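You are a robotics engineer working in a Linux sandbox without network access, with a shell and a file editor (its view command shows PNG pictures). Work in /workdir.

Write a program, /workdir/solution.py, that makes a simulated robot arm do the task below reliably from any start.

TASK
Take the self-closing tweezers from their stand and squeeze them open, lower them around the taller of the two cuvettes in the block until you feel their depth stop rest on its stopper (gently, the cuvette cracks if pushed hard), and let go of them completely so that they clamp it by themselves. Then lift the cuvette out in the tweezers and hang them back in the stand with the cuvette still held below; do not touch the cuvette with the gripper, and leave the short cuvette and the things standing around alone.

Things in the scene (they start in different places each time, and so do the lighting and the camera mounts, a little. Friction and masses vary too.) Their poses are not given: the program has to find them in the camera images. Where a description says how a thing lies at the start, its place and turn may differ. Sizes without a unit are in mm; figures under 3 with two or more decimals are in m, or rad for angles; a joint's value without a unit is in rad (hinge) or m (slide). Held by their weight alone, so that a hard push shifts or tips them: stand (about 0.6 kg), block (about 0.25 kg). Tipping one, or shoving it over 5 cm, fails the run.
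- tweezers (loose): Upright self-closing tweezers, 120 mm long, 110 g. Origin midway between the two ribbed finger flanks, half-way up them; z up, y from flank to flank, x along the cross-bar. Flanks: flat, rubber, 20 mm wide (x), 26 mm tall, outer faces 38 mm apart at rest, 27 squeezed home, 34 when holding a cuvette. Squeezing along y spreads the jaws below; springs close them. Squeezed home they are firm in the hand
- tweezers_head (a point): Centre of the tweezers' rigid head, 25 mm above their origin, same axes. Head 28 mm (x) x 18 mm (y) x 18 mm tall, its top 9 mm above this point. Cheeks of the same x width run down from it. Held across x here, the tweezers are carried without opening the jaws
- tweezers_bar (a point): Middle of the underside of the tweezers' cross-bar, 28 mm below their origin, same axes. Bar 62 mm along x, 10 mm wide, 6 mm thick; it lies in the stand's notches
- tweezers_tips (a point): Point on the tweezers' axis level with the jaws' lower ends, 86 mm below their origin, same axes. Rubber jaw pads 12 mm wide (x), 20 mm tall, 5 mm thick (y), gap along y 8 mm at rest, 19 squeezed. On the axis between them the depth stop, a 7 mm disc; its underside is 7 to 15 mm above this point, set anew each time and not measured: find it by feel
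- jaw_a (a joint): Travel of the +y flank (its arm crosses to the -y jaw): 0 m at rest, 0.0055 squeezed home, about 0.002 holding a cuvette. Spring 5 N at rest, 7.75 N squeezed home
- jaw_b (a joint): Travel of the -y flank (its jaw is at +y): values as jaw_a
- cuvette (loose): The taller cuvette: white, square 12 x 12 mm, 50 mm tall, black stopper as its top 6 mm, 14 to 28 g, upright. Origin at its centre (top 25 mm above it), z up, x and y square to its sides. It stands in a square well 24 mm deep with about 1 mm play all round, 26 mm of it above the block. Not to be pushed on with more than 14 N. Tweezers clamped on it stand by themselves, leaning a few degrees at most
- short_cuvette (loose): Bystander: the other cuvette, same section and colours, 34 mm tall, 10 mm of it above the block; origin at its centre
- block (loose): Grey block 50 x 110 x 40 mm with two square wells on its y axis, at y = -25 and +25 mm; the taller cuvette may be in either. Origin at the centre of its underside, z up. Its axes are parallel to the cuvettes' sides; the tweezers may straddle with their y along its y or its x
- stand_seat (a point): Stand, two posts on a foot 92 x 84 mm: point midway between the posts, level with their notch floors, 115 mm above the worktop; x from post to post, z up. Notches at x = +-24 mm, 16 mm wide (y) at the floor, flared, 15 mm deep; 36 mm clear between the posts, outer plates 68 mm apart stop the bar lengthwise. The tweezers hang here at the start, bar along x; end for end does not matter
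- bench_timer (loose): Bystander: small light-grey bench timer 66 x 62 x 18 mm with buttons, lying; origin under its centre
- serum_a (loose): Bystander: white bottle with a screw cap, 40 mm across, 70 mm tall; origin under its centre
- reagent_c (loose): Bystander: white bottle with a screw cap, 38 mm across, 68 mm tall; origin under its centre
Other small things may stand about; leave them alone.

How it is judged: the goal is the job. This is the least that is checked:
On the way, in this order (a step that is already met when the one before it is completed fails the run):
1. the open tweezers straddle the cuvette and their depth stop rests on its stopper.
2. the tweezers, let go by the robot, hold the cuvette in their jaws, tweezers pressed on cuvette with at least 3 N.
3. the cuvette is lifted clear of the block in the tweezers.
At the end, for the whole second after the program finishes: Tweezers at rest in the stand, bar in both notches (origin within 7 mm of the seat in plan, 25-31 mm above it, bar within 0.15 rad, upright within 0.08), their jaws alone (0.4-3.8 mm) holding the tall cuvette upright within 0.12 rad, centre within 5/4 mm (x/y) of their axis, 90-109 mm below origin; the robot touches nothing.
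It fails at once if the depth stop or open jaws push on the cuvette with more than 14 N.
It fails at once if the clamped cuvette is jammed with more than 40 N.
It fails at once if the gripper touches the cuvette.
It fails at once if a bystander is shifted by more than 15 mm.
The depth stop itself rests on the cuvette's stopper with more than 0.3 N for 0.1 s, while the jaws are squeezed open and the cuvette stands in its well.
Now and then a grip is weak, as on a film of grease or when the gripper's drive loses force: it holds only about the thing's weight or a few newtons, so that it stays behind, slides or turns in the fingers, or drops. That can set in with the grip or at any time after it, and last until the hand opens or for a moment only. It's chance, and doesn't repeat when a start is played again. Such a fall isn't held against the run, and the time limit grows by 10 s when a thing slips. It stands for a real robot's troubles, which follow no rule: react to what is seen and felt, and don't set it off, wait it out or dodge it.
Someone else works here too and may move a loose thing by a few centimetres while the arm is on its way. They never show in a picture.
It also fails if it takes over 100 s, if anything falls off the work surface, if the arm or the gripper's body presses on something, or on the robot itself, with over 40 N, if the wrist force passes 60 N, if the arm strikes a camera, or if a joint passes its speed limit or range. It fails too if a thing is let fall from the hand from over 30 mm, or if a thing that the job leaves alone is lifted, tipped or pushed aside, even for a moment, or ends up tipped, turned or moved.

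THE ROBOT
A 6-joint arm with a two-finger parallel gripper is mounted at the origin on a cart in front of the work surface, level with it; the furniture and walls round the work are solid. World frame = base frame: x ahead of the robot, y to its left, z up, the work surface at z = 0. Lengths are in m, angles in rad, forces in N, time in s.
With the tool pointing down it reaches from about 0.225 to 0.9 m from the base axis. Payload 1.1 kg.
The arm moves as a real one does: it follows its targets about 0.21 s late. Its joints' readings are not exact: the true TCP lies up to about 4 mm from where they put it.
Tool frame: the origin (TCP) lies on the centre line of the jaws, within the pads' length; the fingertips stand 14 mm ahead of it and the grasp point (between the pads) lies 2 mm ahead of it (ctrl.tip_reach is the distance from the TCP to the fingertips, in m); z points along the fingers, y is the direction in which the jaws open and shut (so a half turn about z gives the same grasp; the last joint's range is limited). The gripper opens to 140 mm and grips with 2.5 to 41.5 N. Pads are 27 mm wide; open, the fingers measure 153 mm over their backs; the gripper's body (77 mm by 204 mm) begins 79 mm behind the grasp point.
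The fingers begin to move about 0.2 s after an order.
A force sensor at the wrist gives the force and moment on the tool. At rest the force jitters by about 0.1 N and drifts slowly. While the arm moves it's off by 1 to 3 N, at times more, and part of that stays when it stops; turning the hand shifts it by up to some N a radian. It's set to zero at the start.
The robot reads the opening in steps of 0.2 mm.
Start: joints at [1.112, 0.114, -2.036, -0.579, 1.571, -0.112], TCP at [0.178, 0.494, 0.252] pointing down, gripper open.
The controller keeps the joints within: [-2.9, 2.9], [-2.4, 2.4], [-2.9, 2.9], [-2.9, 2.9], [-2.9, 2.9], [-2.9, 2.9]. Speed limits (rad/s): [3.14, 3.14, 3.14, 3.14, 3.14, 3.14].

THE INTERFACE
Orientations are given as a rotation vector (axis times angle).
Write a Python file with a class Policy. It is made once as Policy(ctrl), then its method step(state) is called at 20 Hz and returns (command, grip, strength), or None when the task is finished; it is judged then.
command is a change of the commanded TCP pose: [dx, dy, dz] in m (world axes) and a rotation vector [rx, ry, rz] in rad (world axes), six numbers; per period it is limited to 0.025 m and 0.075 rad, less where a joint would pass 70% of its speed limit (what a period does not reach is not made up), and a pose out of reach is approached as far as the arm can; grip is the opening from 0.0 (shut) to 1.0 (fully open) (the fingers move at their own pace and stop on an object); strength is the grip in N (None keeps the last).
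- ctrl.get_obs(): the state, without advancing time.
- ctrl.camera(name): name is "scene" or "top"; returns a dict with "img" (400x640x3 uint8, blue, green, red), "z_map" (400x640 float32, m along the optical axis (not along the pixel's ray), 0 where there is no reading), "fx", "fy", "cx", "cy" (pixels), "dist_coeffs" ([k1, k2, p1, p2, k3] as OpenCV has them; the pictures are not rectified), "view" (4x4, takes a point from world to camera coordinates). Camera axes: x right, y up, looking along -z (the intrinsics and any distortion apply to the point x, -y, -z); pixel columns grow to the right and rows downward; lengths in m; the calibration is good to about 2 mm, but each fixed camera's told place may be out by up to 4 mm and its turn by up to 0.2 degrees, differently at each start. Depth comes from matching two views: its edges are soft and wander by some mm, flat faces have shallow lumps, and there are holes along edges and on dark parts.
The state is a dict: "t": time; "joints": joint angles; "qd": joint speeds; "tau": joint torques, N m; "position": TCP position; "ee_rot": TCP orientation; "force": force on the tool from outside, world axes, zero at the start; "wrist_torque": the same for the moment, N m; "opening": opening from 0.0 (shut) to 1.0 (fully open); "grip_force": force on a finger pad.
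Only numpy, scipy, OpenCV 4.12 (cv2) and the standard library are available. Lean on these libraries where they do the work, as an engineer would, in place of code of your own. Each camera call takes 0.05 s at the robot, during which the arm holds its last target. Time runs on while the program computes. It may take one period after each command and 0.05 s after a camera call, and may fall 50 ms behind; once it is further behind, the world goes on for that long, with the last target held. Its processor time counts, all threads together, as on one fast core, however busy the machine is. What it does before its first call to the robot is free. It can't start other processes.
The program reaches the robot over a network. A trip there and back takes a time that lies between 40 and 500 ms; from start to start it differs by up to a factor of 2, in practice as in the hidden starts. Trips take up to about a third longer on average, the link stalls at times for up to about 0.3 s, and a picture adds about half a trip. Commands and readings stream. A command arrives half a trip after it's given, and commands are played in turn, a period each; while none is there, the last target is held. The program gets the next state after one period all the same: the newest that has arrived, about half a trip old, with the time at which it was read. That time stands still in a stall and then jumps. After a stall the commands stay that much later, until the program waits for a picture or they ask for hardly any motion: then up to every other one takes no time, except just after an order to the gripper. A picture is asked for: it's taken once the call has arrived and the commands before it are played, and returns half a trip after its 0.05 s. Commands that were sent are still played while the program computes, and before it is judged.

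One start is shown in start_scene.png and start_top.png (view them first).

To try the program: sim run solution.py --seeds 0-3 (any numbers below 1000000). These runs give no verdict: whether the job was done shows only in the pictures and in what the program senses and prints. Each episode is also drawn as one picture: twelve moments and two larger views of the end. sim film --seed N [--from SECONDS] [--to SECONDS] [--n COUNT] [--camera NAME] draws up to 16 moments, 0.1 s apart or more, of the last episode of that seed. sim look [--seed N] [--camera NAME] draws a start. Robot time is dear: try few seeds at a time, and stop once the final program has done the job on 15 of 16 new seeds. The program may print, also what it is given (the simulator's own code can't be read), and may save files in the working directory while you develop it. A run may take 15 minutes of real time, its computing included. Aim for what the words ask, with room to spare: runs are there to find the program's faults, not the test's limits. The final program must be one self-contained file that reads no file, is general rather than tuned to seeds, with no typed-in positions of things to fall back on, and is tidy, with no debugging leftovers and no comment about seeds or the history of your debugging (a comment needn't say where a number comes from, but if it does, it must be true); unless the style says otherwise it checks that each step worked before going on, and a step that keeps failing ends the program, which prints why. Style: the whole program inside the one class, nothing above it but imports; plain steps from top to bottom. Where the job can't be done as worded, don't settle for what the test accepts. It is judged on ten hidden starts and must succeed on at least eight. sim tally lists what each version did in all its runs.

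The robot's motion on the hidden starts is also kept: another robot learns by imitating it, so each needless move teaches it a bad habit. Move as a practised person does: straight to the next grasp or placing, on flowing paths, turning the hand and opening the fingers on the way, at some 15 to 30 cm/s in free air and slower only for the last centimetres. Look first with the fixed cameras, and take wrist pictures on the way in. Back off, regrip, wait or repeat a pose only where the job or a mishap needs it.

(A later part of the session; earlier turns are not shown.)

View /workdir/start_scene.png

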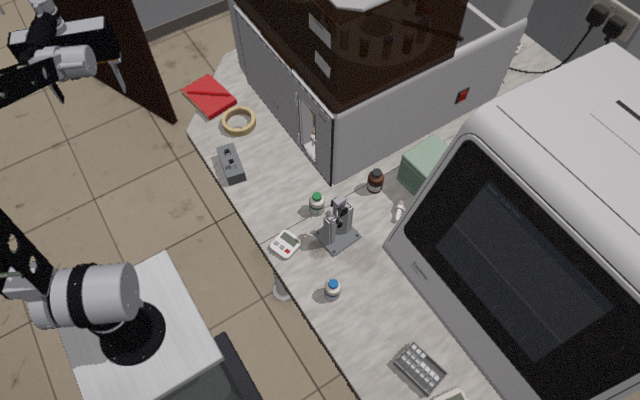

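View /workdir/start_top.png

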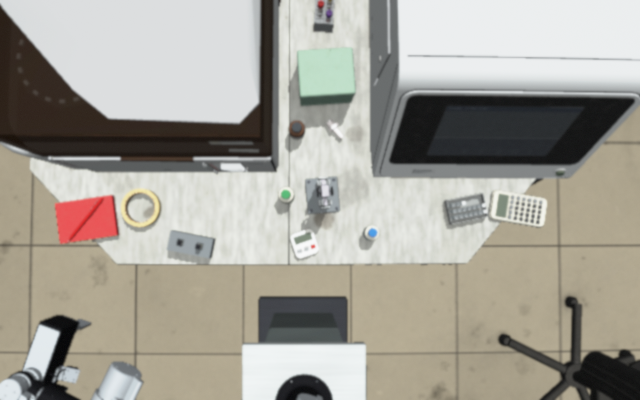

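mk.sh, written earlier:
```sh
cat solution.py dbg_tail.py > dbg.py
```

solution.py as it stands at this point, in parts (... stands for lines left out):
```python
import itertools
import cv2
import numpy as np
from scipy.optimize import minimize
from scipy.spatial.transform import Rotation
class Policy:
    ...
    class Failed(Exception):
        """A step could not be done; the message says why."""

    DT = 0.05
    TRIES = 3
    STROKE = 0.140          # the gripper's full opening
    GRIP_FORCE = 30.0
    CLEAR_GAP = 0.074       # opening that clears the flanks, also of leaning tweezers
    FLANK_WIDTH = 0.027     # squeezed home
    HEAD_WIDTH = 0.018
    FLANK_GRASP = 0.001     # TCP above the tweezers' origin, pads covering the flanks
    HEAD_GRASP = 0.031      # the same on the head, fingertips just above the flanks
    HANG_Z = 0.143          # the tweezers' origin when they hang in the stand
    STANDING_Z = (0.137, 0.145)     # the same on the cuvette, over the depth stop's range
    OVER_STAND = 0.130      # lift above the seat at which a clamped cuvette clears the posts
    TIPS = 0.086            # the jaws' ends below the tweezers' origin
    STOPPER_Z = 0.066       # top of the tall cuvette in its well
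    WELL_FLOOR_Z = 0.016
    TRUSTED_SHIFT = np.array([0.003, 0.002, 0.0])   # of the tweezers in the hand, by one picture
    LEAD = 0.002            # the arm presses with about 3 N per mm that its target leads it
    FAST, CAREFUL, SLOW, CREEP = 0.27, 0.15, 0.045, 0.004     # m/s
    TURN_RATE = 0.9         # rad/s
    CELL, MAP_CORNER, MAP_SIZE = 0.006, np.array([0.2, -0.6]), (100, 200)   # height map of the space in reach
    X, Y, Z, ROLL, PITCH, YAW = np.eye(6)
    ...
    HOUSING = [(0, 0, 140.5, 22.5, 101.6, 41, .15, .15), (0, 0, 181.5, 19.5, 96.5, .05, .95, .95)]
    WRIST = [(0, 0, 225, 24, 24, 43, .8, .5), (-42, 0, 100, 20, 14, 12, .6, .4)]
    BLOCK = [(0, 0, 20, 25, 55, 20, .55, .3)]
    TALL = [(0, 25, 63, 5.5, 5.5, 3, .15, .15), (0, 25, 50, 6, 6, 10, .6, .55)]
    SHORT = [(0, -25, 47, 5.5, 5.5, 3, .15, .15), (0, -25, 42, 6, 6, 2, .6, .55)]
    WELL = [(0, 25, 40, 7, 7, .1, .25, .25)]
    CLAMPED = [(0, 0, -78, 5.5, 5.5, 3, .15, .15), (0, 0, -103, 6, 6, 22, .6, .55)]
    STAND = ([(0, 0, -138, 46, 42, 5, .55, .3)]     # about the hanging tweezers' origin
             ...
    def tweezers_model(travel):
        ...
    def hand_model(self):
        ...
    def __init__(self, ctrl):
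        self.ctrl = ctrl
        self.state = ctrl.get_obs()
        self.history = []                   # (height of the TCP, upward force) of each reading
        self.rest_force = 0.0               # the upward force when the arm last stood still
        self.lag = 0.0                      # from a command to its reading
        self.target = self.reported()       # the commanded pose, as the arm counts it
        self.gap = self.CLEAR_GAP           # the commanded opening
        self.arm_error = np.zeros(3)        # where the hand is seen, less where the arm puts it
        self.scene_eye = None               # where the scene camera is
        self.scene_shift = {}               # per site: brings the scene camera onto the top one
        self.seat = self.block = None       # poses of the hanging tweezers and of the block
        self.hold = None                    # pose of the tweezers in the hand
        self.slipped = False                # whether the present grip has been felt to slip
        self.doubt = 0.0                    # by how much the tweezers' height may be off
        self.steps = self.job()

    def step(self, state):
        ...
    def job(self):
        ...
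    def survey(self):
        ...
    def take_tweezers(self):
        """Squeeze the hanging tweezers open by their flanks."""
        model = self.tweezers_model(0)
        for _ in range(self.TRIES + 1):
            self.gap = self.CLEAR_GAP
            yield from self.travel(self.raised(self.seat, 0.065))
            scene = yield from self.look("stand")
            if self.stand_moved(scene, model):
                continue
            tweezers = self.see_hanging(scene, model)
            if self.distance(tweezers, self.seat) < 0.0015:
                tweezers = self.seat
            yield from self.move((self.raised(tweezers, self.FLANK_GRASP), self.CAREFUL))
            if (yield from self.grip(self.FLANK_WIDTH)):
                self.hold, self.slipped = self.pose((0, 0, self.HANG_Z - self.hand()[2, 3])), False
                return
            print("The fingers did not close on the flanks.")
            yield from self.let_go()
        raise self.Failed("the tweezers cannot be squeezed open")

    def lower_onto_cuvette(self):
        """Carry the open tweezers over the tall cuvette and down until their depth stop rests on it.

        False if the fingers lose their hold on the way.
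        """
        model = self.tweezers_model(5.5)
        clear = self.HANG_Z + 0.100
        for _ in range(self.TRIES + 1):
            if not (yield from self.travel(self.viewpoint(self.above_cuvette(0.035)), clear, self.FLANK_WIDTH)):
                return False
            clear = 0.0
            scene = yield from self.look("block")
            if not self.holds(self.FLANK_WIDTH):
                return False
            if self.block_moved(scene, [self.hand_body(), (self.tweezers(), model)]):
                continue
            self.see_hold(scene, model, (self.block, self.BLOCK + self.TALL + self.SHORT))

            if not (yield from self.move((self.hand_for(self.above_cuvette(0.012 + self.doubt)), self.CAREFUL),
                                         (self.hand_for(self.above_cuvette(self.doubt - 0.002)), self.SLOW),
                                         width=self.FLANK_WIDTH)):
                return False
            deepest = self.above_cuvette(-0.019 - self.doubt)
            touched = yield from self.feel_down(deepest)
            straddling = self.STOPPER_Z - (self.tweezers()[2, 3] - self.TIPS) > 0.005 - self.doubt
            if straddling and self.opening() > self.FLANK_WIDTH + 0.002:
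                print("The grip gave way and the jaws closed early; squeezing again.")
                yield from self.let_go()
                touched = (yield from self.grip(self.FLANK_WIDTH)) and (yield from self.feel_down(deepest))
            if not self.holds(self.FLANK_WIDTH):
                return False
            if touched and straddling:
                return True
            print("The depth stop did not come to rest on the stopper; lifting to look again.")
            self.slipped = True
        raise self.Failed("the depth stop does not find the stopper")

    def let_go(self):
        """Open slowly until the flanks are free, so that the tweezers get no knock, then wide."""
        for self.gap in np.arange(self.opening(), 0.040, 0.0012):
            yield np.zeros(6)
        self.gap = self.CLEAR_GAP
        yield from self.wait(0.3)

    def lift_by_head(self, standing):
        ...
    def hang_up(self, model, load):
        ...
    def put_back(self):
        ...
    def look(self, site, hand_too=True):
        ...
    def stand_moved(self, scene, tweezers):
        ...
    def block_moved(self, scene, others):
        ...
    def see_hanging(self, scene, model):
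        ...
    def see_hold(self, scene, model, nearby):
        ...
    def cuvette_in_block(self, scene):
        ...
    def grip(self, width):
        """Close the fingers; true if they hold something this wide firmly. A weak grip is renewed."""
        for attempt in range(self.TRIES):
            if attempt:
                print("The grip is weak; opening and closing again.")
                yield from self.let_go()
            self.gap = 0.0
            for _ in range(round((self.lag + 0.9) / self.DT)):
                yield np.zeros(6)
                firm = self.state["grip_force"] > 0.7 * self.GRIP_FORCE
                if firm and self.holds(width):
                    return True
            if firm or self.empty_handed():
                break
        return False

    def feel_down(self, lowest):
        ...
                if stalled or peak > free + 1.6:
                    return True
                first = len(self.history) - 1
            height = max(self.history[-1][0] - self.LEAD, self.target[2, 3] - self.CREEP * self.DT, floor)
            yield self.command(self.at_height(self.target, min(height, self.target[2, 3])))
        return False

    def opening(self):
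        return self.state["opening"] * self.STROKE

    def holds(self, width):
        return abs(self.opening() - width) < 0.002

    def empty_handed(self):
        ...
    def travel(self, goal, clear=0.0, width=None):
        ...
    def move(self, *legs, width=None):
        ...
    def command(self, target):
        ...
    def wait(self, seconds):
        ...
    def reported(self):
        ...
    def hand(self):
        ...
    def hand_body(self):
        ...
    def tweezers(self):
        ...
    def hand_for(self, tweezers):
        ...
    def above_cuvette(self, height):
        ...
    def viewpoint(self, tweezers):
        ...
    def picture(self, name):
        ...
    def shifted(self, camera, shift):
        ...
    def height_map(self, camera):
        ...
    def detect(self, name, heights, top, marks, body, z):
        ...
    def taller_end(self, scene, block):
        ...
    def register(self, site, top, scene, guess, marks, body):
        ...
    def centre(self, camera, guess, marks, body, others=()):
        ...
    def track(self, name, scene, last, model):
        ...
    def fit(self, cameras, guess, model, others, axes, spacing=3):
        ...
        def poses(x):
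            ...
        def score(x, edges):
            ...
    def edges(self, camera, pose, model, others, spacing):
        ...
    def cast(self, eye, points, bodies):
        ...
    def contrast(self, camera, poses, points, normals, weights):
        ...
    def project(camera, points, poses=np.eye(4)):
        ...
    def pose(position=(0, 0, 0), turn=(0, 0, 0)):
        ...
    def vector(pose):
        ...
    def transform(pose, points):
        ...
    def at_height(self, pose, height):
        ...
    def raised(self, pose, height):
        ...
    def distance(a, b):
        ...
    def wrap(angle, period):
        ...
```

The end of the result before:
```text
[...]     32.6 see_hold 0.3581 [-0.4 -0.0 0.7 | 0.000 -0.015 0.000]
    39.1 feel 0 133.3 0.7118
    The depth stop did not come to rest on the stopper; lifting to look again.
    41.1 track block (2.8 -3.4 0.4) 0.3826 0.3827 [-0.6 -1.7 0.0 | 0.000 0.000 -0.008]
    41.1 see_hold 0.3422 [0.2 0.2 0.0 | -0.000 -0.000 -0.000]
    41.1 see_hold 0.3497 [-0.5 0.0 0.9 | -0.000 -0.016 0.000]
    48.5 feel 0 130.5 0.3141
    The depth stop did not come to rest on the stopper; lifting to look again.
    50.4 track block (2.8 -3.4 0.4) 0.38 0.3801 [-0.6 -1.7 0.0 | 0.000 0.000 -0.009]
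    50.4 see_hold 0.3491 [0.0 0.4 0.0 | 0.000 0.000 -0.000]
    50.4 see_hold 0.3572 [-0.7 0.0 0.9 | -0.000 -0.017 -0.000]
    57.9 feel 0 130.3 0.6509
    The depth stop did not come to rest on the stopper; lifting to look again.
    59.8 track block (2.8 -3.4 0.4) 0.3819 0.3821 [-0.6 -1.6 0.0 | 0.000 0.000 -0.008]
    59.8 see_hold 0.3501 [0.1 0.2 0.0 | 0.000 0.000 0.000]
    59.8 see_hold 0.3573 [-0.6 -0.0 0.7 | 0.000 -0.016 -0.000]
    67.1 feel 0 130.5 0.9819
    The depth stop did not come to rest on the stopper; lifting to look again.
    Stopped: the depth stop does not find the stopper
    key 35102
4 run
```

```bash
cd /workdir; python3 - <<'E'
s=open('solution.py').read()
def rep(a,b):
    global s
    assert a in s,a
    s=s.replace(a,b)
a=s.index('            if not (yield from self.move((self.hand_for(self.above_cuvette(0.012'); b=s.index('            print("The depth stop did not')
s=s[:a]+'''            legs = [(self.hand_for(self.above_cuvette(height + self.doubt)), speed)
                    for height, speed in ((0.012, self.CAREFUL), (-0.002, self.SLOW))]
            deepest = self.above_cuvette(-0.019 - self.doubt)
            touched = (yield from self.move(*legs, width=self.FLANK_WIDTH)) and (yield from self.feel_down(deepest))
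            if not self.holds(self.FLANK_WIDTH):
                yield from self.wait(self.lag)
                if self.straddle_depth() < 0.001:
                    return False
                print("The grip gave way and the jaws closed on the cuvette early; squeezing again.")
                yield from self.let_go(self.LOOSE_GAP)
                if not (yield from self.grip(self.FLANK_WIDTH)):
                    raise self.Failed("the tweezers cannot be squeezed open again")
                touched = yield from self.feel_down(deepest)
            if touched and self.straddle_depth() > 0.005 - self.doubt:
                return True
'''+s[b:]
rep('''    def let_go(self):
        """Open slowly until the flanks are free, so that the tweezers get no knock, then wide."""''','''    def let_go(self, gap=CLEAR_GAP):
        """Open slowly until the flanks are free, so that the tweezers get no knock, then on to gap."""''')
rep('''        self.gap = self.CLEAR_GAP
        yield from self.wait(0.3)
''','''        self.gap = gap
        yield from self.wait(0.3)
''')
rep('''opening and closing again.")
                yield from self.let_go()''','''opening and closing again.")
                yield from self.let_go(self.LOOSE_GAP)''')
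rep('''    FLANK_WIDTH =''','''    LOOSE_GAP = 0.044       # opening that just frees them
    FLANK_WIDTH =''')
rep('''    def opening(self):''','''    def straddle_depth(self):
        """How far the jaws' ends are below the top of the tall cuvette."""
        return self.STOPPER_Z + self.TIPS - self.tweezers()[2, 3]

    def opening(self):''')
open('solution.py','w').write(s)
E
cat solution.py; awk 'length>120' solution.py | wc -l
```

```bash
cd /workdir; sh mk.sh; (cat dbg.py; echo "FAULTS={'35102':[('weak','feel',15)]}"; cat fault_tail.py) > flt.py; sim run flt.py --seeds 132 | grep -v -e drawn -e genexpr;  sim run dbg.py --seeds 111,200-206 | grep -v -e drawn -e genexpr -e peaks -e printed
```

```text
import itertools

import cv2
import numpy as np
from scipy.optimize import minimize
from scipy.spatial.transform import Rotation


class Policy:
    """Fetch the tall cuvette with the self-closing tweezers and hang both in the stand.

    Things and the hand are located by matching box models to edges in the pictures.
    Poses are 4x4 matrices in the world as the top camera sees it. The hand's frame is
    the tool frame turned over, so that its z points up like that of the things.
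    """

    class Failed(Exception):
        """A step could not be done; the message says why."""

    DT = 0.05
    TRIES = 3
    STROKE = 0.140          # the gripper's full opening
    GRIP_FORCE = 30.0
    CLEAR_GAP = 0.074       # opening that clears the flanks, also of leaning tweezers
    LOOSE_GAP = 0.044       # opening that just frees them
    FLANK_WIDTH = 0.027     # squeezed home
    HEAD_WIDTH = 0.018
    FLANK_GRASP = 0.001     # TCP above the tweezers' origin, pads covering the flanks
    HEAD_GRASP = 0.031      # the same on the head, fingertips just above the flanks
    HANG_Z = 0.143          # the tweezers' origin when they hang in the stand
    STANDING_Z = (0.137, 0.145)     # the same on the cuvette, over the depth stop's range
    OVER_STAND = 0.130      # lift above the seat at which a clamped cuvette clears the posts
    TIPS = 0.086            # the jaws' ends below the tweezers' origin
    STOPPER_Z = 0.066       # top of the tall cuvette in its well
    WELL_FLOOR_Z = 0.016
    TRUSTED_SHIFT = np.array([0.003, 0.002, 0.0])   # of the tweezers in the hand, by one picture
    LEAD = 0.002            # the arm presses with about 3 N per mm that its target leads it
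    FAST, CAREFUL, SLOW, CREEP = 0.27, 0.15, 0.045, 0.004     # m/s
    TURN_RATE = 0.9         # rad/s
    CELL, MAP_CORNER, MAP_SIZE = 0.006, np.array([0.2, -0.6]), (100, 200)   # height map of the space in reach
    X, Y, Z, ROLL, PITCH, YAW = np.eye(6)

    # Box models: centre and half sizes in mm, then the grey (0 to 1) of top and sides.
    HOUSING = [(0, 0, 140.5, 22.5, 101.6, 41, .15, .15), (0, 0, 181.5, 19.5, 96.5, .05, .95, .95)]
    WRIST = [(0, 0, 225, 24, 24, 43, .8, .5), (-42, 0, 100, 20, 14, 12, .6, .4)]
    BLOCK = [(0, 0, 20, 25, 55, 20, .55, .3)]
    TALL = [(0, 25, 63, 5.5, 5.5, 3, .15, .15), (0, 25, 50, 6, 6, 10, .6, .55)]
    SHORT = [(0, -25, 47, 5.5, 5.5, 3, .15, .15), (0, -25, 42, 6, 6, 2, .6, .55)]
    WELL = [(0, 25, 40, 7, 7, .1, .25, .25)]
    CLAMPED = [(0, 0, -78, 5.5, 5.5, 3, .15, .15), (0, 0, -103, 6, 6, 22, .6, .55)]
    STAND = ([(0, 0, -138, 46, 42, 5, .55, .3)]     # about the hanging tweezers' origin
             + [(x, 0, -78, 6, 13, 55, .95, .4) for x in (-24, 24)]
             + [(x, 0, -77, 1.5, 11, 56, .95, .4) for x in (-35.5, 35.5)]
             + [(x, y, -132.5, 3, 3, .5, .3, .3) for x in (-37, 37) for y in (-33, 33)])

    @staticmethod
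    def tweezers_model(travel):
        """Head, depth stop, cheeks, bar, flanks and jaws, with the flanks pressed in by travel mm."""
        boxes = [(0, 0, 25, 14, 9, 9, .9, .5), (0, 0, -45, 1.6, 1.6, 30, .2, .2)]
        for s in (-1, 1):
            boxes += [(s * 13, 0, -6, 1, 5.5, 22, .9, .5), (s * 22.5, 0, -25, 8.5, 5, 3, .8, .5),
                      (0, s * (17 - travel), 0, 10, 2, 13, .15, .15),
                      (0, s * (6.5 + travel), -76, 6, 2.5, 10, .15, .15)]
        return boxes

    def hand_model(self):
        boxes = self.HOUSING + self.WRIST
        for s in (-1, 1):
            half = 500 * self.opening()
            boxes += [(0, s * (half + 3.5), 8, 13.5, 3.5, 22, .5, .45),
                      (0, s * (half + 7), 65, 16, 7, 35, .5, .45)]
        return boxes

    def __init__(self, ctrl):
        self.ctrl = ctrl
        self.state = ctrl.get_obs()
        self.history = []                   # (height of the TCP, upward force) of each reading
        self.rest_force = 0.0               # the upward force when the arm last stood still
        self.lag = 0.0                      # from a command to its reading
        self.target = self.reported()       # the commanded pose, as the arm counts it
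        self.gap = self.CLEAR_GAP           # the commanded opening
        self.arm_error = np.zeros(3)        # where the hand is seen, less where the arm puts it
        self.scene_eye = None               # where the scene camera is
        self.scene_shift = {}               # per site: brings the scene camera onto the top one
        self.seat = self.block = None       # poses of the hanging tweezers and of the block
        self.hold = None                    # pose of the tweezers in the hand
        self.slipped = False                # whether the present grip has been felt to slip
        self.doubt = 0.0                    # by how much the tweezers' height may be off
        self.steps = self.job()

    def step(self, state):
        if state["t"] > self.state["t"] or not self.history:
            self.state = state
            self.history.append((state["position"][2], state["force"][2]))
        try:
            command = next(self.steps)
        except StopIteration:
            return None
        except self.Failed as why:
            print("Stopped:", why)
            return None
        return command, self.gap / self.STROKE, self.GRIP_FORCE

    # ---------------------------------------------------------------- the job

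    def job(self):
        self.survey()
        for _ in range(self.TRIES):
            yield from self.take_tweezers()
            if not (yield from self.lower_onto_cuvette()):
                yield from self.put_back()
                continue
            standing = self.tweezers()
            yield from self.let_go()
            yield from self.lift_by_head(standing)
            scene = yield from self.hang_up(self.tweezers_model(2), self.CLAMPED)
            if not self.cuvette_in_block(scene):
                print("Done: the tweezers hang in the stand and hold the tall cuvette.")
                return
            print("The cuvette stayed in the block.")
        raise self.Failed("the tweezers keep coming back without the cuvette")

    def survey(self):
        """Find the stand and the block while the arm hides nothing."""
        start = self.ctrl.get_obs()["t"]
        top, scene = self.picture("top"), self.picture("scene")
        self.lag = 0.3 + (self.ctrl.get_obs()["t"] - start) / 2
        self.scene_eye = np.linalg.inv(scene["view"])[:3, 3]
        heights = self.height_map(top)

        tweezers = self.tweezers_model(0)
        seat = self.detect("stand", heights, top, tweezers, self.STAND, self.HANG_Z)
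        self.seat = self.register("stand", top, scene, seat, tweezers, self.STAND)

        block = self.detect("block", heights, top, self.TALL + self.SHORT, self.BLOCK, 0.0)
        block = self.taller_end(scene, block)
        self.block = self.register("block", top, scene, block, self.TALL + self.SHORT, self.BLOCK)

    def take_tweezers(self):
        """Squeeze the hanging tweezers open by their flanks."""
        model = self.tweezers_model(0)
        for _ in range(self.TRIES + 1):
            self.gap = self.CLEAR_GAP
            yield from self.travel(self.raised(self.seat, 0.065))
            scene = yield from self.look("stand")
            if self.stand_moved(scene, model):
                continue
            tweezers = self.see_hanging(scene, model)
            if self.distance(tweezers, self.seat) < 0.0015:
                tweezers = self.seat
            yield from self.move((self.raised(tweezers, self.FLANK_GRASP), self.CAREFUL))
            if (yield from self.grip(self.FLANK_WIDTH)):
                self.hold, self.slipped = self.pose((0, 0, self.HANG_Z - self.hand()[2, 3])), False
                return
            print("The fingers did not close on the flanks.")
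            yield from self.let_go()
        raise self.Failed("the tweezers cannot be squeezed open")

    def lower_onto_cuvette(self):
        """Carry the open tweezers over the tall cuvette and down until their depth stop rests on it.

        False if the fingers lose their hold on the way.
        """
        model = self.tweezers_model(5.5)
        clear = self.HANG_Z + 0.100
        for _ in range(self.TRIES + 1):
            if not (yield from self.travel(self.viewpoint(self.above_cuvette(0.035)), clear, self.FLANK_WIDTH)):
                return False
            clear = 0.0
            scene = yield from self.look("block")
            if not self.holds(self.FLANK_WIDTH):
                return False
            if self.block_moved(scene, [self.hand_body(), (self.tweezers(), model)]):
                continue
            self.see_hold(scene, model, (self.block, self.BLOCK + self.TALL + self.SHORT))

            legs = [(self.hand_for(self.above_cuvette(height + self.doubt)), speed)
                    for height, speed in ((0.012, self.CAREFUL), (-0.002, self.SLOW))]
            deepest = self.above_cuvette(-0.019 - self.doubt)
            touched = (yield from self.move(*legs, width=self.FLANK_WIDTH)) and (yield from self.feel_down(deepest))
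            if not self.holds(self.FLANK_WIDTH):
                yield from self.wait(self.lag)
                if self.straddle_depth() < 0.001:
                    return False
                print("The grip gave way and the jaws closed on the cuvette early; squeezing again.")
                yield from self.let_go(self.LOOSE_GAP)
                if not (yield from self.grip(self.FLANK_WIDTH)):
                    raise self.Failed("the tweezers cannot be squeezed open again")
                touched = yield from self.feel_down(deepest)
            if touched and self.straddle_depth() > 0.005 - self.doubt:
                return True
            print("The depth stop did not come to rest on the stopper; lifting to look again.")
            self.slipped = True
        raise self.Failed("the depth stop does not find the stopper")

    def let_go(self, gap=CLEAR_GAP):
        """Open slowly until the flanks are free, so that the tweezers get no knock, then on to gap."""
        for self.gap in np.arange(self.opening(), 0.040, 0.0012):
            yield np.zeros(6)
        self.gap = gap
        yield from self.wait(0.3)

    def lift_by_head(self, standing):
        """Take the standing tweezers by their head and carry them to above the stand.

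        The head is held across its y: across x the gripper's long body would point at
        the instruments behind the stand.
        """
        upright = self.at_height(standing, np.clip(standing[2, 3], *self.STANDING_Z))
        lever = upright[2, 3] - self.WELL_FLOOR_Z
        grasp = self.HEAD_GRASP
        yield from self.move((self.raised(upright, grasp), self.CAREFUL))
        for _ in range(self.TRIES):
            scene = yield from self.look("block", hand_too=False)
            seen, score = self.fit(
                [scene], upright, self.tweezers_model(2), [(self.block, self.BLOCK + self.SHORT), self.hand_body()],
                [((self.PITCH + self.X * lever) * .015, 14), ((self.ROLL - self.Y * lever) * .015, 10)])
            if score < 0.1:
                raise self.Failed("the tweezers are not standing on the cuvette")

            # The closing fingers right a lean along y. One along x they have to follow,
            # though without ever tilting the hand toward the instruments.
            lean = self.vector(np.linalg.inv(upright) @ seen)[4]
            leaning = upright @ self.pose((lever * np.sin(lean), 0, lever * (np.cos(lean) - 1)), (0, lean, 0))
            if abs(lean) > 0.04:
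                yield from self.move((leaning @ self.pose((0, 0, grasp), (0, -max(lean, 0), 0)), self.CAREFUL))
            if (yield from self.grip(self.HEAD_WIDTH)):
                self.hold, self.slipped = np.linalg.inv(self.hand()) @ leaning, False
                if abs(lean) > 0.04:
                    yield from self.move((self.hand_for(self.raised(upright, 0.002)), self.CAREFUL))
                over = self.viewpoint(self.raised(self.seat, self.OVER_STAND))
                if (yield from self.travel(over, width=self.HEAD_WIDTH)):
                    return
                print("The head slipped from the fingers; going back for it.")
                self.gap = self.CLEAR_GAP
                yield from self.travel(self.raised(upright, grasp), upright[2, 3] + 0.075)
            else:
                print("The fingers did not close on the head.")
                if self.opening() > self.HEAD_WIDTH:
                    grasp += 0.003
                yield from self.let_go()
                yield from self.move((self.raised(upright, grasp), self.CAREFUL))
        raise self.Failed("the tweezers cannot be held by their head")

    def hang_up(self, model, load):
        """From above the stand, set the bar into the notches, let go and rise. Returns the last picture."""
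        for attempt in range(self.TRIES + 1):
            if attempt:
                yield from self.travel(self.viewpoint(self.raised(self.seat, self.OVER_STAND)))
            scene = yield from self.look("stand")
            if self.empty_handed():
                break
            if self.stand_moved(scene, []):
                continue
            self.see_hold(scene, model + load, (self.seat, self.STAND))

            legs = [(self.hand_for(self.raised(self.seat, height)), speed) for height, speed in
                    ((0.105, self.CAREFUL), (0.022 + self.doubt, self.CAREFUL), (0.004 + self.doubt, self.SLOW))]
            touched = ((yield from self.move(*legs, width=self.opening()))
                       and (yield from self.feel_down(self.raised(self.seat, -0.008 - self.doubt))))
            if self.empty_handed() or touched and self.tweezers()[2, 3] < self.HANG_Z + 0.006 + self.doubt:
                break
            print("The bar did not come to rest in the notches; lifting to look again.")
            self.slipped = True
        else:
            raise self.Failed("the bar does not go down into the notches")

        self.gap = self.CLEAR_GAP
        yield from self.wait(0.25)
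        yield from self.move((self.raised(self.seat, 0.075), self.CAREFUL))
        scene = yield from self.look("stand", hand_too=False)
        self.see_hanging(scene, model)
        return scene

    def put_back(self):
        """After a slip, hang up the tweezers if they are still in the hand, so as to grip them afresh."""
        yield from self.wait(self.lag)
        if self.empty_handed():
            print("The tweezers slipped from the fingers; going back for them.")
            return
        print("The fingers lost their hold on the flanks; hanging the tweezers up to grip them again.")
        travel = np.clip(500 * (0.038 - self.opening()), 0, 5.5)
        if self.holds(self.HEAD_WIDTH):
            self.hold, travel = self.pose((0, 0, -self.HEAD_GRASP)), 0
        self.slipped = True
        yield from self.travel(self.viewpoint(self.raised(self.seat, self.OVER_STAND)))
< truncated lines 287-433 >
...            (goal, self.CAREFUL), width=width))

    def move(self, *legs, width=None):
        """Run through (pose, speed) legs with rounded corners. False if a hold of this width is lost."""
        points, times = [self.vector(self.target)], [0.0]
        for goal, speed in legs:
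            points.append(self.vector(goal) - np.r_[self.arm_error, 0, 0, 0])
            change = points[-1] - points[-2]
            times.append(times[-1] + max(np.linalg.norm(change[:3]) / speed,
                                         np.linalg.norm(change[3:]) / self.TURN_RATE, 0.001))
        window = np.hanning(13)[1:-1]
        clock = self.DT * np.arange(1 - len(window), times[-1] / self.DT + len(window))
        path = np.transpose([np.convolve(np.interp(clock, times, axis), window / window.sum(), "valid")
                             for axis in np.transpose(points)])
        for last, point in zip(path, path[1:]):
            if width and not self.holds(width):
                for braking in last + np.outer((0.8, 1.4, 1.8, 2.0), point - last):
                    yield self.command(self.pose(braking[:3], braking[3:]))
                return False
            yield self.command(self.pose(point[:3], point[3:]))
        return True

    def command(self, target):
        turn = Rotation.from_matrix(target[:3, :3] @ self.target[:3, :3].T).as_rotvec()
        shift = target[:3, 3] - self.target[:3, 3]
        self.target = target
        return np.r_[shift, turn]

    def wait(self, seconds):
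        for _ in range(round(seconds / self.DT)):
            yield np.zeros(6)

    def reported(self):
        return self.pose(self.state["position"], self.state["ee_rot"]) @ self.pose(turn=(np.pi, 0, 0))

    def hand(self):
        return self.pose(self.arm_error) @ self.reported()

    def hand_body(self):
        return self.hand(), self.hand_model()

    def tweezers(self):
        return self.hand() @ self.hold

    def hand_for(self, tweezers):
        return tweezers @ np.linalg.inv(self.hold)

    def above_cuvette(self, height):
        """The tweezers square to the tall cuvette, their tips this far above its top."""
        x, y, _ = self.transform(self.block, np.array([0, 0.025, 0]))
        yaw = self.wrap(self.vector(self.block)[5], np.pi / 2)
        return self.pose((x, y, self.STOPPER_Z + self.TIPS + height), (0, 0, yaw))

    def viewpoint(self, tweezers):
        """The hand's pose for these tweezers, turned back just enough to show the scene camera their jaws."""
        for turn in np.linspace(0, -self.vector(tweezers)[5], 6):
            turned = tweezers @ self.pose(turn=(0, 0, turn))
            jaws = self.transform(turned, np.array([[0.008, y, -0.07] for y in (-0.014, 0.014)]))
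            _, distance = self.cast(self.scene_eye, jaws, [(self.hand_for(turned), self.HOUSING)])
            if np.isinf(distance).all():
                break
        return self.hand_for(turned)

    # ---------------------------------------------------------------- seeing

    def picture(self, name):
        camera = dict(self.ctrl.camera(name))
        grey = cv2.GaussianBlur(camera["img"].mean(2, dtype=np.float32), (0, 0), 0.6)
        camera["grey"] = cv2.resize(grey, None, fx=3, fy=3, interpolation=cv2.INTER_CUBIC)
        return camera

    def shifted(self, camera, shift):
        return dict(camera, view=camera["view"] @ self.pose(-shift))

    def height_map(self, camera):
        """Mean height of each cell of the space in front of the arm; NaN where there is no reading."""
        rows, columns = np.nonzero(camera["z_map"][::2] > 0)
        depth = camera["z_map"][2 * rows, columns]
        matrix = np.array([[camera["fx"], 0, camera["cx"]], [0, camera["fy"], camera["cy"]], [0, 0, 1]])
        rays = cv2.undistortPoints(np.c_[columns, 2.0 * rows][:, None], matrix, camera["dist_coeffs"])[:, 0]
        points = self.transform(np.linalg.inv(camera["view"]), np.c_[rays[:, 0], -rays[:, 1], -np.ones(len(rays))] * depth[:, None])
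        cells = np.rint((points[:, :2] - self.MAP_CORNER) / self.CELL).astype(int)
        inside = ((cells >= 0) & (cells < self.MAP_SIZE)).all(1)
        index = np.ravel_multi_index(cells[inside].T, self.MAP_SIZE)
        count = np.bincount(index, minlength=np.prod(self.MAP_SIZE))
        total = np.bincount(index, points[inside, 2].clip(0, 0.25), len(count))
        return (total / np.where(count, count, np.nan)).reshape(self.MAP_SIZE)

    def detect(self, name, heights, top, marks, body, z):
        """Match a thing's relief to the height map, then keep the match whose dark marks show best."""
        boxes = np.array(marks + body)
        known = np.isfinite(heights).astype(float)
        heights = np.nan_to_num(heights)
        grid = np.moveaxis(np.mgrid[-13:14, -13:14], 0, -1) * self.CELL * 1000
        yaws = np.arange(-9, 9) * np.pi / 18
        misfit = []
        for yaw in yaws:
            outside = (abs((grid @ self.pose(turn=(0, 0, yaw))[:2, :2])[:, :, None] - boxes[:, :2]) - boxes[:, 3:5]).max(3)
            relief = cv2.GaussianBlur(((outside < 1) * (z + (boxes[:, 2] + boxes[:, 5]) / 1000)).max(2), (0, 0), 0.8)
            area = (outside.min(2) < 15).astype(float)
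            energy = cv2.filter2D(known, -1, area * relief ** 2)
            error = cv2.filter2D(heights ** 2, -1, area) - 2 * cv2.filter2D(heights, -1, area * relief) + energy
            misfit.append(np.where(energy > 0.4 * (area * relief ** 2).sum(), error / (energy + 1e-9), np.inf))
        misfit = np.array(misfit)

        matches = []
        for _ in range(3):
            k, i, j = np.unravel_index(misfit.argmin(), misfit.shape)
            if misfit[k, i, j] > 0.4:
                break
            guess = self.pose((*(self.MAP_CORNER + self.CELL * np.array([i, j])), z), (0, 0, yaws[k]))
            whole, outline = self.fit([top], guess, marks + body, [], [(self.X * .003, 5), (self.Y * .003, 5), (self.YAW * .08, 6)], spacing=6)
            _, shown = self.centre(top, whole, marks, body)
            matches.append((whole, outline + shown - misfit[k, i, j]))
            misfit[:, max(i - 10, 0):i + 11, max(j - 10, 0):j + 11] = np.inf
        found, score = max(matches, key=lambda match: match[1], default=(None, 0))
        if score < 0.15:
            raise self.Failed(f"the {name} is not to be seen")
        return found

    def taller_end(self, scene, block):
        """Turn the block's frame so that the tall cuvette is at +y, judged by the stoppers' parallax."""
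        seen, _ = self.fit([scene], block, self.BLOCK, [], [(self.X * .002, 8), (self.Y * .002, 8), (self.YAW * .03, 1)], spacing=6)
        ends = [self.pose(turn=(0, 0, turn)) for turn in (0, np.pi)]
        scores = [self.centre(scene, seen @ end, self.TALL + self.SHORT, self.BLOCK)[1] for end in ends]
        if max(scores) < 0.12:
            raise self.Failed("the cuvettes are not to be seen in the block")
        return block @ ends[int(np.argmax(scores))]

    def register(self, site, top, scene, guess, marks, body):
        """Locate a thing in both cameras and note how far they disagree there.

        The outline gives the yaw; shadows displace it, so the dark marks give the position.
        """
        seen = []
        for camera in (top, scene):
            whole, _ = self.fit([camera], guess, body + marks, [], [(self.X * .002, 7), (self.Y * .002, 7), (self.YAW * .03, 1)], spacing=4)
            seen.append(self.centre(camera, whole, marks, body)[0])
        self.scene_shift[site] = seen[0][:3, 3] - seen[1][:3, 3]
        twist = self.vector(np.linalg.inv(seen[0]) @ seen[1])[5]
        return seen[0] @ self.pose(turn=(0, 0, twist / 2))

    def centre(self, camera, guess, marks, body, others=()):
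        """Fit the dark marks of a thing within a few mm, and say how well they show."""
        return self.fit([camera], guess, marks, [(guess, body), *others], [(self.X * .001, 4), (self.Y * .001, 4)])

    def track(self, name, scene, last, model):
        """Find a thing again within some centimetres of where it was, with the hand blanked out."""
        box = np.array(self.HOUSING[0]) / 1000
        corners = box[:3] + (box[3:6] + 0.003) * np.array(list(itertools.product((-1, 1), repeat=3)))
        outline = cv2.convexHull((self.project(scene, corners, self.hand()) * 3 + 1).astype(np.int32))
        scene = dict(scene, grey=cv2.fillConvexPoly(scene["grey"].copy(), outline, np.nan))

        wide, _ = self.fit([scene], last, model, [],
                           [(self.X * .003, 22), (self.Y * .003, 22), (self.YAW * .1, 4)], spacing=8)
        close = [(self.X * .0015, 2), (self.Y * .0015, 2), (self.YAW * .03, 2)]
        there, there_score = self.fit([scene], wide, model, [], close)
        here, here_score = self.fit([scene], last, model, [], close)
        if max(here_score, there_score) < 0.06:
            raise self.Failed(f"the {name} is no longer to be seen")
        return there if there_score > 1.2 * here_score else here

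    def fit(self, cameras, guess, model, others, axes, spacing=3):
        """The pose near the guess at which the model's edges show best, and how well (0 to 1).

        axes: (step, count) pairs, searched count steps to either side in the model's own frame.
        others: (pose, model) pairs that hide the model or lie behind it.
        """
        steps = np.array([step for step, _ in axes])

        def poses(x):
            moves = np.atleast_2d(x) @ steps
            local = np.tile(np.eye(4), (len(moves), 1, 1))
            local[:, :3, 3], local[:, :3, :3] = moves[:, :3], Rotation.from_rotvec(moves[:, 3:]).as_matrix()
            return guess @ local

        def score(x, edges):
            weight = sum(abs(weights).sum() for _, _, weights in edges)
            return sum(self.contrast(camera, poses(x), *e) for camera, e in zip(cameras, edges)) / max(weight, 1e-6)

        grid = np.array(list(itertools.product(*(range(-count, count + 1) for _, count in axes))), float)
        edges = [self.edges(camera, guess, model, others, spacing) for camera in cameras]
        best = grid[score(grid, edges).argmax()]
        edges = [self.edges(camera, poses(best)[0], model, others, spacing) for camera in cameras]
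        simplex = np.vstack([best, best + 0.5 * np.eye(len(best))])
        result = minimize(lambda x: -score(x, edges)[0], best, method="Nelder-Mead",
                          bounds=[(-count - 1, count + 1) for _, count in axes],
                          options=dict(initial_simplex=simplex, xatol=0.05, fatol=1, maxfev=100))
        return poses(result.x)[0], -result.fun

    def edges(self, camera, pose, model, others, spacing):
        """Visible edge points of a model, their normals in the picture and their expected contrast."""
        points, directions = [], []
        for box, axis in itertools.product(np.array(model, float), range(3)):
            count = max(1, int(2 * box[3 + axis] / spacing))
            along = (np.arange(count) + 0.5) * 2 / count - 1
            unit = np.roll(list(itertools.product(along, (-1, 1), (-1, 1))), axis, 1)
            points.append((box[:3] + unit * box[3:6]) / 1000)
            directions.append(np.tile(pose[:3, axis], (len(unit), 1)))
        points = np.vstack(points)
        world = self.transform(pose, points)
        eye = np.linalg.inv(camera["view"])[:3, 3]
        across = np.cross(world - eye, np.vstack(directions))
        length = np.linalg.norm(across, axis=1)
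        across *= 0.0003 / length[:, None]
        bodies = [(pose, model)] + others
        (grey_a, far_a), (grey_b, far_b) = (self.cast(eye, world + side * across, bodies) for side in (1, -1))
        visible = (np.maximum(far_a, far_b) > 0.997) & (np.minimum(far_a, far_b) > 0.99)
        weights = np.clip(3 * (grey_a - grey_b), -1, 1) * visible * length / np.linalg.norm(world - eye, axis=1)
        normals = self.project(camera, world + across) - self.project(camera, world)
        normals /= np.linalg.norm(normals, axis=1)[:, None]
        keep = abs(weights) > 0.1
        return points[keep], normals[keep], weights[keep]

    def cast(self, eye, points, bodies):
        """Grey of what the rays from eye to points meet first, and how far along (1 is the point)."""
        grey, distance = np.full(len(points), 0.8), np.full(len(points), np.inf)
        for pose, model in bodies:
            origin = self.transform(np.linalg.inv(pose), eye)[:, None]
            slopes = 1 / (pose[:3, :3].T @ (points - eye).T + 1e-12)
            for box in np.array(model, float):
                middle, half = (box[:3, None] / 1000 - origin) * slopes, abs(box[3:6, None] / 1000 * slopes)
                enter = (middle - half).max(0)
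                hit = (enter < (middle + half).min(0)) & (enter < distance)
                grey[hit] = np.where(enter == middle[2] - half[2], box[6], box[7])[hit]
                distance[hit] = enter[hit]
        return grey, distance

    def contrast(self, camera, poses, points, normals, weights):
        """For each pose, the weighted sum of the grey steps across the edge points."""
        if not len(points):
            return np.zeros(len(poses))
        pixels = self.project(camera, points.astype(np.float32), poses) * 3 + 1
        a, b = (cv2.remap(camera["grey"], pixels + (side * normals).astype(np.float32), None, cv2.INTER_LINEAR,
                          borderValue=np.nan) for side in (2.4, -2.4))
        return np.nan_to_num((a - b) / (abs(a - b) + 40)) @ weights

    @staticmethod
    def project(camera, points, poses=np.eye(4)):
        view = (camera["view"] @ poses).astype(points.dtype)
        x, y, z = np.moveaxis(view[..., :3, :3] @ points.T + view[..., :3, 3:], -2, 0)
        x, y = x / -z, y / z
        k1, k2, p1, p2, k3 = map(float, camera["dist_coeffs"])
        r = x * x + y * y
        radial = 1 + r * (k1 + r * (k2 + r * k3)) + 2 * (p1 * y + p2 * x)
        return np.stack([float(camera["fx"]) * (x * radial + p2 * r) + float(camera["cx"]),
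                         float(camera["fy"]) * (y * radial + p1 * r) + float(camera["cy"])], -1)

    # ---------------------------------------------------------------- geometry

    @staticmethod
    def pose(position=(0, 0, 0), turn=(0, 0, 0)):
        matrix = np.eye(4)
        matrix[:3, 3], matrix[:3, :3] = position, Rotation.from_rotvec(turn).as_matrix()
        return matrix

    @staticmethod
    def vector(pose):
        return np.r_[pose[:3, 3], Rotation.from_matrix(pose[:3, :3]).as_rotvec()]

    @staticmethod
    def transform(pose, points):
        return points @ pose[:3, :3].T + pose[:3, 3]

    def at_height(self, pose, height):
        return self.raised(pose, height - pose[2, 3])

    def raised(self, pose, height):
        return self.pose((0, 0, height)) @ pose

    @staticmethod
    def distance(a, b):
        return np.linalg.norm(a[:3, 3] - b[:3, 3])

    @staticmethod
    def wrap(angle, period):
        return (angle + period / 2) % period - period / 2
5
```

```text
seed 132: ran (32.87 s, 1.17 s of it while the program computed)
  peaks (forces smoothed over 0.04 s; joint_speed as a share of its limit): {'wrist_N': 5.48, 'joint_speed': 0.23}
  printed:
    0.0 survey [487.0 -134.0 143.0 | 0.000 0.000 0.309] [417.1 204.7 0.0 | 0.000 0.000 0.313] (3.2 -1.9 0.0) (1.9 -5.1 0.0) 0.5875
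    FAULT [('weak', 'feel', 15)]
    5.3 track stand (4.5 -2.5 0.4) 0.2021 0.1998 [-0.2 0.1 0.0 | 0.000 0.000 0.007]
    5.3 see_hanging 0.3441 [0.0 0.0 0.0 | 0.000 0.000 0.000]
    11.1 track block (3.0 -3.2 0.4) 0.4199 0.4201 [-0.6 -1.4 0.0 | 0.000 0.000 -0.007]
    11.1 see_hold 0.3461 [0.1 -0.1 -0.0 | -0.000 0.000 0.000]
    11.1 see_hold 0.3535 [-0.3 0.0 0.1 | 0.000 -0.016 0.000]
    12.9 inject ('weak', 'feel', 15)
    14.1 feel 1 148 4.203
    The grip gave way and the jaws closed on the cuvette early; squeezing again.
    19.0 feel 1 140.9 6.975
    21.1 lift_by_head 0.3086 [2.5 -0.6 0.0 | 0.005 0.020 -0.000]
    25.6 track stand (4.2 -2.4 0.4) 0.1409 0.138 [-0.6 0.3 0.0 | 0.000 0.000 0.004]
    25.6 see_hold 0.4429 [-2.0 -1.3 0.0 | -0.000 -0.000 0.000]
    25.6 see_hold 0.441 [0.1 0.0 -4.5 | -0.000 0.004 0.000]
    29.9 feel 1 143.6 4.617
    31.5 see_hanging 0.3331 [-0.7 -0.8 0.0 | 0.000 0.000 0.000]
    Done: the tweezers hang in the stand and hold the tall cuvette.
    key 35102
1 run
seed 111: ran (33.71 s, 1.07 s of it while the program computed)
    0.0 survey [500.0 90.1 143.0 | 0.000 0.000 0.121] [393.1 -341.6 0.0 | 0.000 0.000 0.043] (0.9 -3.4 0.0) (-2.6 -2.0 0.0) 0.7
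    5.0 track stand (1.8 -1.7 -0.5) 0.1965 0.1994 [-0.1 -0.7 0.0 | 0.000 0.000 0.009]
    5.0 see_hanging 0.2778 [-0.1 -0.7 0.0 | 0.000 0.000 -0.000]
    11.3 track block (-0.3 -2.4 -0.5) 0.2188 0.2189 [-0.6 -0.1 0.0 | 0.000 0.000 0.001]
    11.3 see_hold 0.3525 [-2.9 -1.4 0.0 | 0.000 -0.000 -0.000]
    11.3 see_hold 0.3586 [-1.3 0.0 -11.0 | 0.000 0.011 -0.000]
    18.5 feel 1 140.8 7.785
    20.8 lift_by_head 0.302 [-1.2 -0.3 0.0 | 0.003 -0.010 0.000]
    25.8 track stand (1.1 -3.1 -0.5) 0.1386 0.1388 [-0.4 -0.9 0.0 | 0.000 0.000 -0.009]
    25.8 see_hold 0.366 [3.8 1.5 0.0 | 0.000 -0.000 -0.000]
    25.8 see_hold 0.3756 [3.5 -0.0 1.8 | -0.000 0.019 -0.000]
    30.5 feel 1 143.2 7.017
    32.3 see_hanging 0.2324 [0.6 -0.4 0.0 | 0.000 0.000 -0.000]
    Done: the tweezers hang in the stand and hold the tall cuvette.
    key 30086
seed 200: ran (28.59 s, 1.05 s of it while the program computed)
    0.0 survey [452.8 113.9 143.0 | 0.000 0.000 -0.252] [507.2 -211.7 0.0 | 0.000 0.000 2.988] (-3.2 -5.2 0.0) (-3.5 -4.3 0.0) 0.5792
    4.3 track stand (-1.7 -1.6 -1.0) 0.2358 0.2353 [0.0 -0.9 0.0 | 0.000 0.000 0.009]
    4.3 see_hanging 0.3083 [-0.4 1.0 0.0 | 0.000 0.000 -0.000]
    10.0 track block (-0.9 -2.9 -1.0) 0.4702 0.4703 [-0.3 0.4 0.0 | 0.000 0.000 0.003]
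    10.0 see_hold 0.4433 [-0.8 -0.9 0.0 | -0.000 -0.000 -0.000]
    10.0 see_hold 0.4466 [0.1 -0.0 -3.0 | -0.000 0.011 -0.000]
    14.4 feel 1 142.6 7.195
    16.6 lift_by_head 0.3353 [0.1 -1.2 -0.0 | 0.009 0.001 0.000]
    21.1 track stand (-2.0 -2.3 -1.0) 0.2285 0.2286 [0.0 -0.9 0.0 | 0.000 0.000 0.010]
    21.1 see_hold 0.3967 [-0.2 1.0 0.0 | -0.000 0.000 -0.000]
    21.1 see_hold 0.3979 [-0.3 0.0 1.1 | 0.000 0.002 0.000]
    25.6 feel 1 143 7.493
    27.2 see_hanging 0.3117 [0.3 0.5 0.0 | 0.000 0.000 -0.000]
    Done: the tweezers hang in the stand and hold the tall cuvette.
    key 24669
seed 201: ran (30.73 s, 1.05 s of it while the program computed)
    0.0 survey [470.1 260.5 143.0 | 0.000 0.000 0.068] [458.3 -225.6 0.0 | -0.000 -0.000 -3.097] (-0.1 3.4 0.0) (-0.5 4.2 0.0) 0.6708
    4.5 track stand (0.9 3.0 1.8) 0.2447 0.2448 [0.4 2.1 0.0 | 0.000 0.000 0.005]
    4.5 see_hanging 0.2665 [0.3 -0.3 0.0 | 0.000 0.000 -0.000]
    11.1 track block (1.4 3.7 1.8) 0.453 0.4531 [-0.2 -0.3 0.0 | 0.000 0.000 0.003]
    11.1 see_hold 0.3802 [-0.5 -0.1 0.0 | -0.000 -0.000 0.000]
    11.1 see_hold 0.3802 [-0.2 -0.0 -0.8 | -0.000 0.004 0.000]
    15.3 feel 1 144.5 7.256
    17.6 lift_by_head 0.3345 [0.3 0.6 0.0 | -0.005 0.003 0.000]
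    22.9 track stand (0.6 1.5 1.8) 0.2653 0.2655 [0.2 2.0 0.0 | 0.000 0.000 0.008]
    22.9 see_hold 0.3297 [1.0 3.0 0.0 | -0.000 -0.000 -0.000]
    22.9 see_hold 0.3306 [-0.6 0.0 4.9 | -0.000 -0.005 -0.000]
    27.6 feel 1 143 7.8
    29.3 see_hanging 0.2782 [-0.1 -0.5 0.0 | 0.000 0.000 -0.000]
    Done: the tweezers hang in the stand and hold the tall cuvette.
    key 24762
seed 202: ran (30.48 s, 1.02 s of it while the program computed)
    0.0 survey [458.6 274.5 143.0 | 0.000 0.000 0.140] [424.6 -173.5 0.0 | 0.000 0.000 0.360] (4.8 5.4 0.0) (3.9 -0.1 0.0) 0.6291
    4.2 track stand (2.3 1.5 0.3) 0.1584 0.1605 [0.8 3.1 0.0 | 0.000 0.000 -0.015]
    4.2 see_hanging 0.2205 [0.4 0.4 0.0 | 0.000 0.000 0.000]
    10.3 track block (3.7 -1.4 0.3) 0.4856 0.4856 [-0.1 -0.0 0.0 | 0.000 0.000 0.002]
    10.3 see_hold 0.2992 [-0.2 -0.9 0.0 | 0.000 -0.000 -0.000]
    10.3 see_hold 0.3001 [0.6 0.0 -2.5 | -0.000 -0.009 -0.000]
    15.7 feel 1 139.5 7.424
    17.9 lift_by_head 0.3029 [-0.4 -1.2 0.0 | 0.010 -0.003 0.000]
    22.8 track stand (1.8 -0.3 0.3) 0.1858 0.1873 [-0.5 3.3 0.0 | 0.000 0.000 0.019]
    22.8 see_hold 0.27 [1.8 3.0 0.0 | 0.000 0.000 -0.000]
    22.8 see_hold 0.2574 [0.5 0.0 4.8 | 0.000 0.005 -0.000]
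    27.4 feel 1 143.1 8.051
    29.1 see_hanging 0.2463 [0.4 0.5 0.0 | 0.000 0.000 0.000]
    Done: the tweezers hang in the stand and hold the tall cuvette.
    key 20732
seed 203: ran (29.02 s, 1.19 s of it while the program computed)
    0.0 survey [510.7 163.0 143.0 | 0.000 0.000 -0.212] [542.0 -156.9 0.0 | -0.000 -0.000 -3.096] (-7.1 6.1 0.0) (-6.1 6.5 0.0) 0.5875
    4.5 track stand (0.1 6.3 -1.6) 0.2722 0.2733 [0.2 0.4 0.0 | 0.000 0.000 0.010]
    4.5 see_hanging 0.3694 [0.2 -0.1 0.0 | 0.000 0.000 -0.000]
    10.3 track block (0.9 5.5 -1.6) 0.3229 0.3229 [0.1 -0.0 0.0 | 0.000 0.000 -0.010]
    10.3 see_hold 0.3365 [0.8 -0.5 0.0 | 0.000 0.000 0.000]
    10.3 see_hold 0.3361 [1.4 0.0 -1.7 | 0.000 0.001 0.000]
    14.5 feel 1 143.3 9.576
    16.7 lift_by_head 0.2718 [-0.2 -1.0 0.0 | 0.007 -0.001 0.000]
    21.2 track stand (-0.5 4.5 -1.6) 0.2393 0.2387 [0.1 0.3 0.0 | 0.000 0.000 0.009]
    21.2 see_hold 0.4105 [-1.3 2.1 0.0 | -0.000 -0.000 -0.000]
    21.2 see_hold 0.4085 [-1.7 0.0 2.8 | 0.000 0.001 -0.000]
    26.0 feel 1 143.1 7.317
    27.6 see_hanging 0.3672 [0.5 -0.2 0.0 | 0.000 0.000 -0.000]
    Done: the tweezers hang in the stand and hold the tall cuvette.
    key 5435
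seed 204: ran (30.02 s, 1.18 s of it while the program computed)
    0.0 survey [518.2 262.0 143.0 | 0.000 0.000 -0.214] [451.3 -213.5 0.0 | 0.000 0.000 3.139] (2.8 -0.7 0.0) (3.2 -1.7 0.0) 0.575
    4.2 track stand (4.5 -1.6 0.6) 0.2443 0.2457 [0.1 1.0 0.0 | 0.000 0.000 0.007]
    4.2 see_hanging 0.3259 [-0.1 0.1 0.0 | 0.000 0.000 -0.000]
    10.5 track block (5.1 -2.0 0.6) 0.3624 0.3623 [0.2 0.4 0.0 | 0.000 0.000 -0.001]
    10.5 see_hold 0.3493 [-0.8 -1.4 0.0 | 0.000 -0.000 -0.000]
    10.5 see_hold 0.3289 [0.4 0.0 -4.9 | -0.000 0.013 0.000]
    15.6 feel 1 140.4 6.355
    17.8 lift_by_head 0.28 [-0.1 -1.4 0.0 | 0.012 -0.001 0.000]
    22.8 track stand (3.6 -3.0 0.6) 0.2187 0.2188 [0.2 1.1 0.0 | 0.000 0.000 0.004]
    22.8 see_hold 0.3677 [1.1 3.0 -0.0 | -0.000 0.000 -0.000]
    22.8 see_hold 0.3609 [0.1 0.0 4.2 | -0.000 -0.008 -0.000]
    27.0 feel 1 143 5.559
    28.6 see_hanging 0.2949 [0.4 0.9 0.0 | 0.000 0.000 -0.000]
    Done: the tweezers hang in the stand and hold the tall cuvette.
    key 2605
seed 205: ran (29.84 s, 1.12 s of it while the program computed)
    0.0 survey [460.0 206.9 143.0 | 0.000 0.000 -0.237] [546.4 -186.2 0.0 | 0.000 0.000 3.032] (0.1 -2.1 0.0) (-1.0 -1.4 0.0) 0.625
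    4.4 track stand (-0.6 1.1 2.2) 0.1673 0.1682 [0.8 1.4 0.0 | 0.000 0.000 0.003]
    4.4 see_hanging 0.2841 [0.0 0.7 0.0 | 0.000 0.000 -0.000]
    10.5 track block (0.2 0.3 2.2) 0.3394 0.3393 [0.4 0.5 0.0 | 0.000 0.000 0.000]
    10.5 see_hold 0.3454 [-0.7 -0.4 0.0 | 0.000 -0.000 0.000]
    10.5 see_hold 0.3466 [-0.4 -0.0 -1.2 | -0.000 -0.003 0.000]
    15.2 feel 1 144.7 5.164
    17.3 lift_by_head 0.3221 [-0.5 0.2 0.0 | -0.001 -0.004 0.000]
    22.2 track stand (-0.5 -0.2 2.2) 0.1222 0.1224 [1.3 1.2 0.0 | 0.000 0.000 -0.006]
    22.2 see_hold 0.2717 [-0.9 3.0 0.0 | 0.000 0.000 0.000]
    22.2 see_hold 0.2689 [-1.2 0.0 4.0 | -0.000 0.007 0.000]
    26.8 feel 1 143.4 6.718
    28.4 see_hanging 0.3017 [-0.3 -0.1 0.0 | 0.000 0.000 -0.000]
    Done: the tweezers hang in the stand and hold the tall cuvette.
    key 20459
seed 206: ran (32.17 s, 1.08 s of it while the program computed)
    0.0 survey [417.9 232.8 143.0 | 0.000 0.000 -0.138] [517.1 -152.1 0.0 | -0.000 -0.000 -2.730] (0.8 -0.4 0.0) (1.4 -3.1 0.0) 0.625
    4.3 track stand (-0.1 -0.7 -0.9) 0.1753 0.1759 [-0.5 2.9 0.0 | 0.000 0.000 0.011]
    4.3 see_hanging 0.2933 [0.4 3.3 0.0 | 0.000 0.000 0.000]
    10.4 track block (1.6 -1.2 -0.9) 0.4028 0.4029 [0.6 0.5 0.0 | 0.000 0.000 0.010]
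    10.4 see_hold 0.3509 [-3.5 -2.1 -0.0 | -0.000 -0.000 0.000]
    10.4 see_hold 0.3478 [1.8 -0.0 -12.3 | 0.000 -0.009 0.000]
    17.5 feel 1 140 7.427
    19.8 lift_by_head 0.3063 [-0.7 -0.7 0.0 | 0.005 -0.005 0.000]
    24.6 track stand (-0.3 -1.4 -0.9) 0.1765 0.1764 [-1.1 2.7 0.0 | 0.000 0.000 -0.001]
    24.6 see_hold 0.3238 [2.5 2.8 0.0 | 0.000 0.000 -0.000]
    24.6 see_hold 0.3547 [2.5 0.0 3.2 | -0.000 0.019 0.000]
    29.1 feel 1 143.1 6.808
    30.7 see_hanging 0.2725 [0.3 -0.6 0.0 | 0.000 0.000 0.000]
    Done: the tweezers hang in the stand and hold the tall cuvette.
    key 18238
8 run
```

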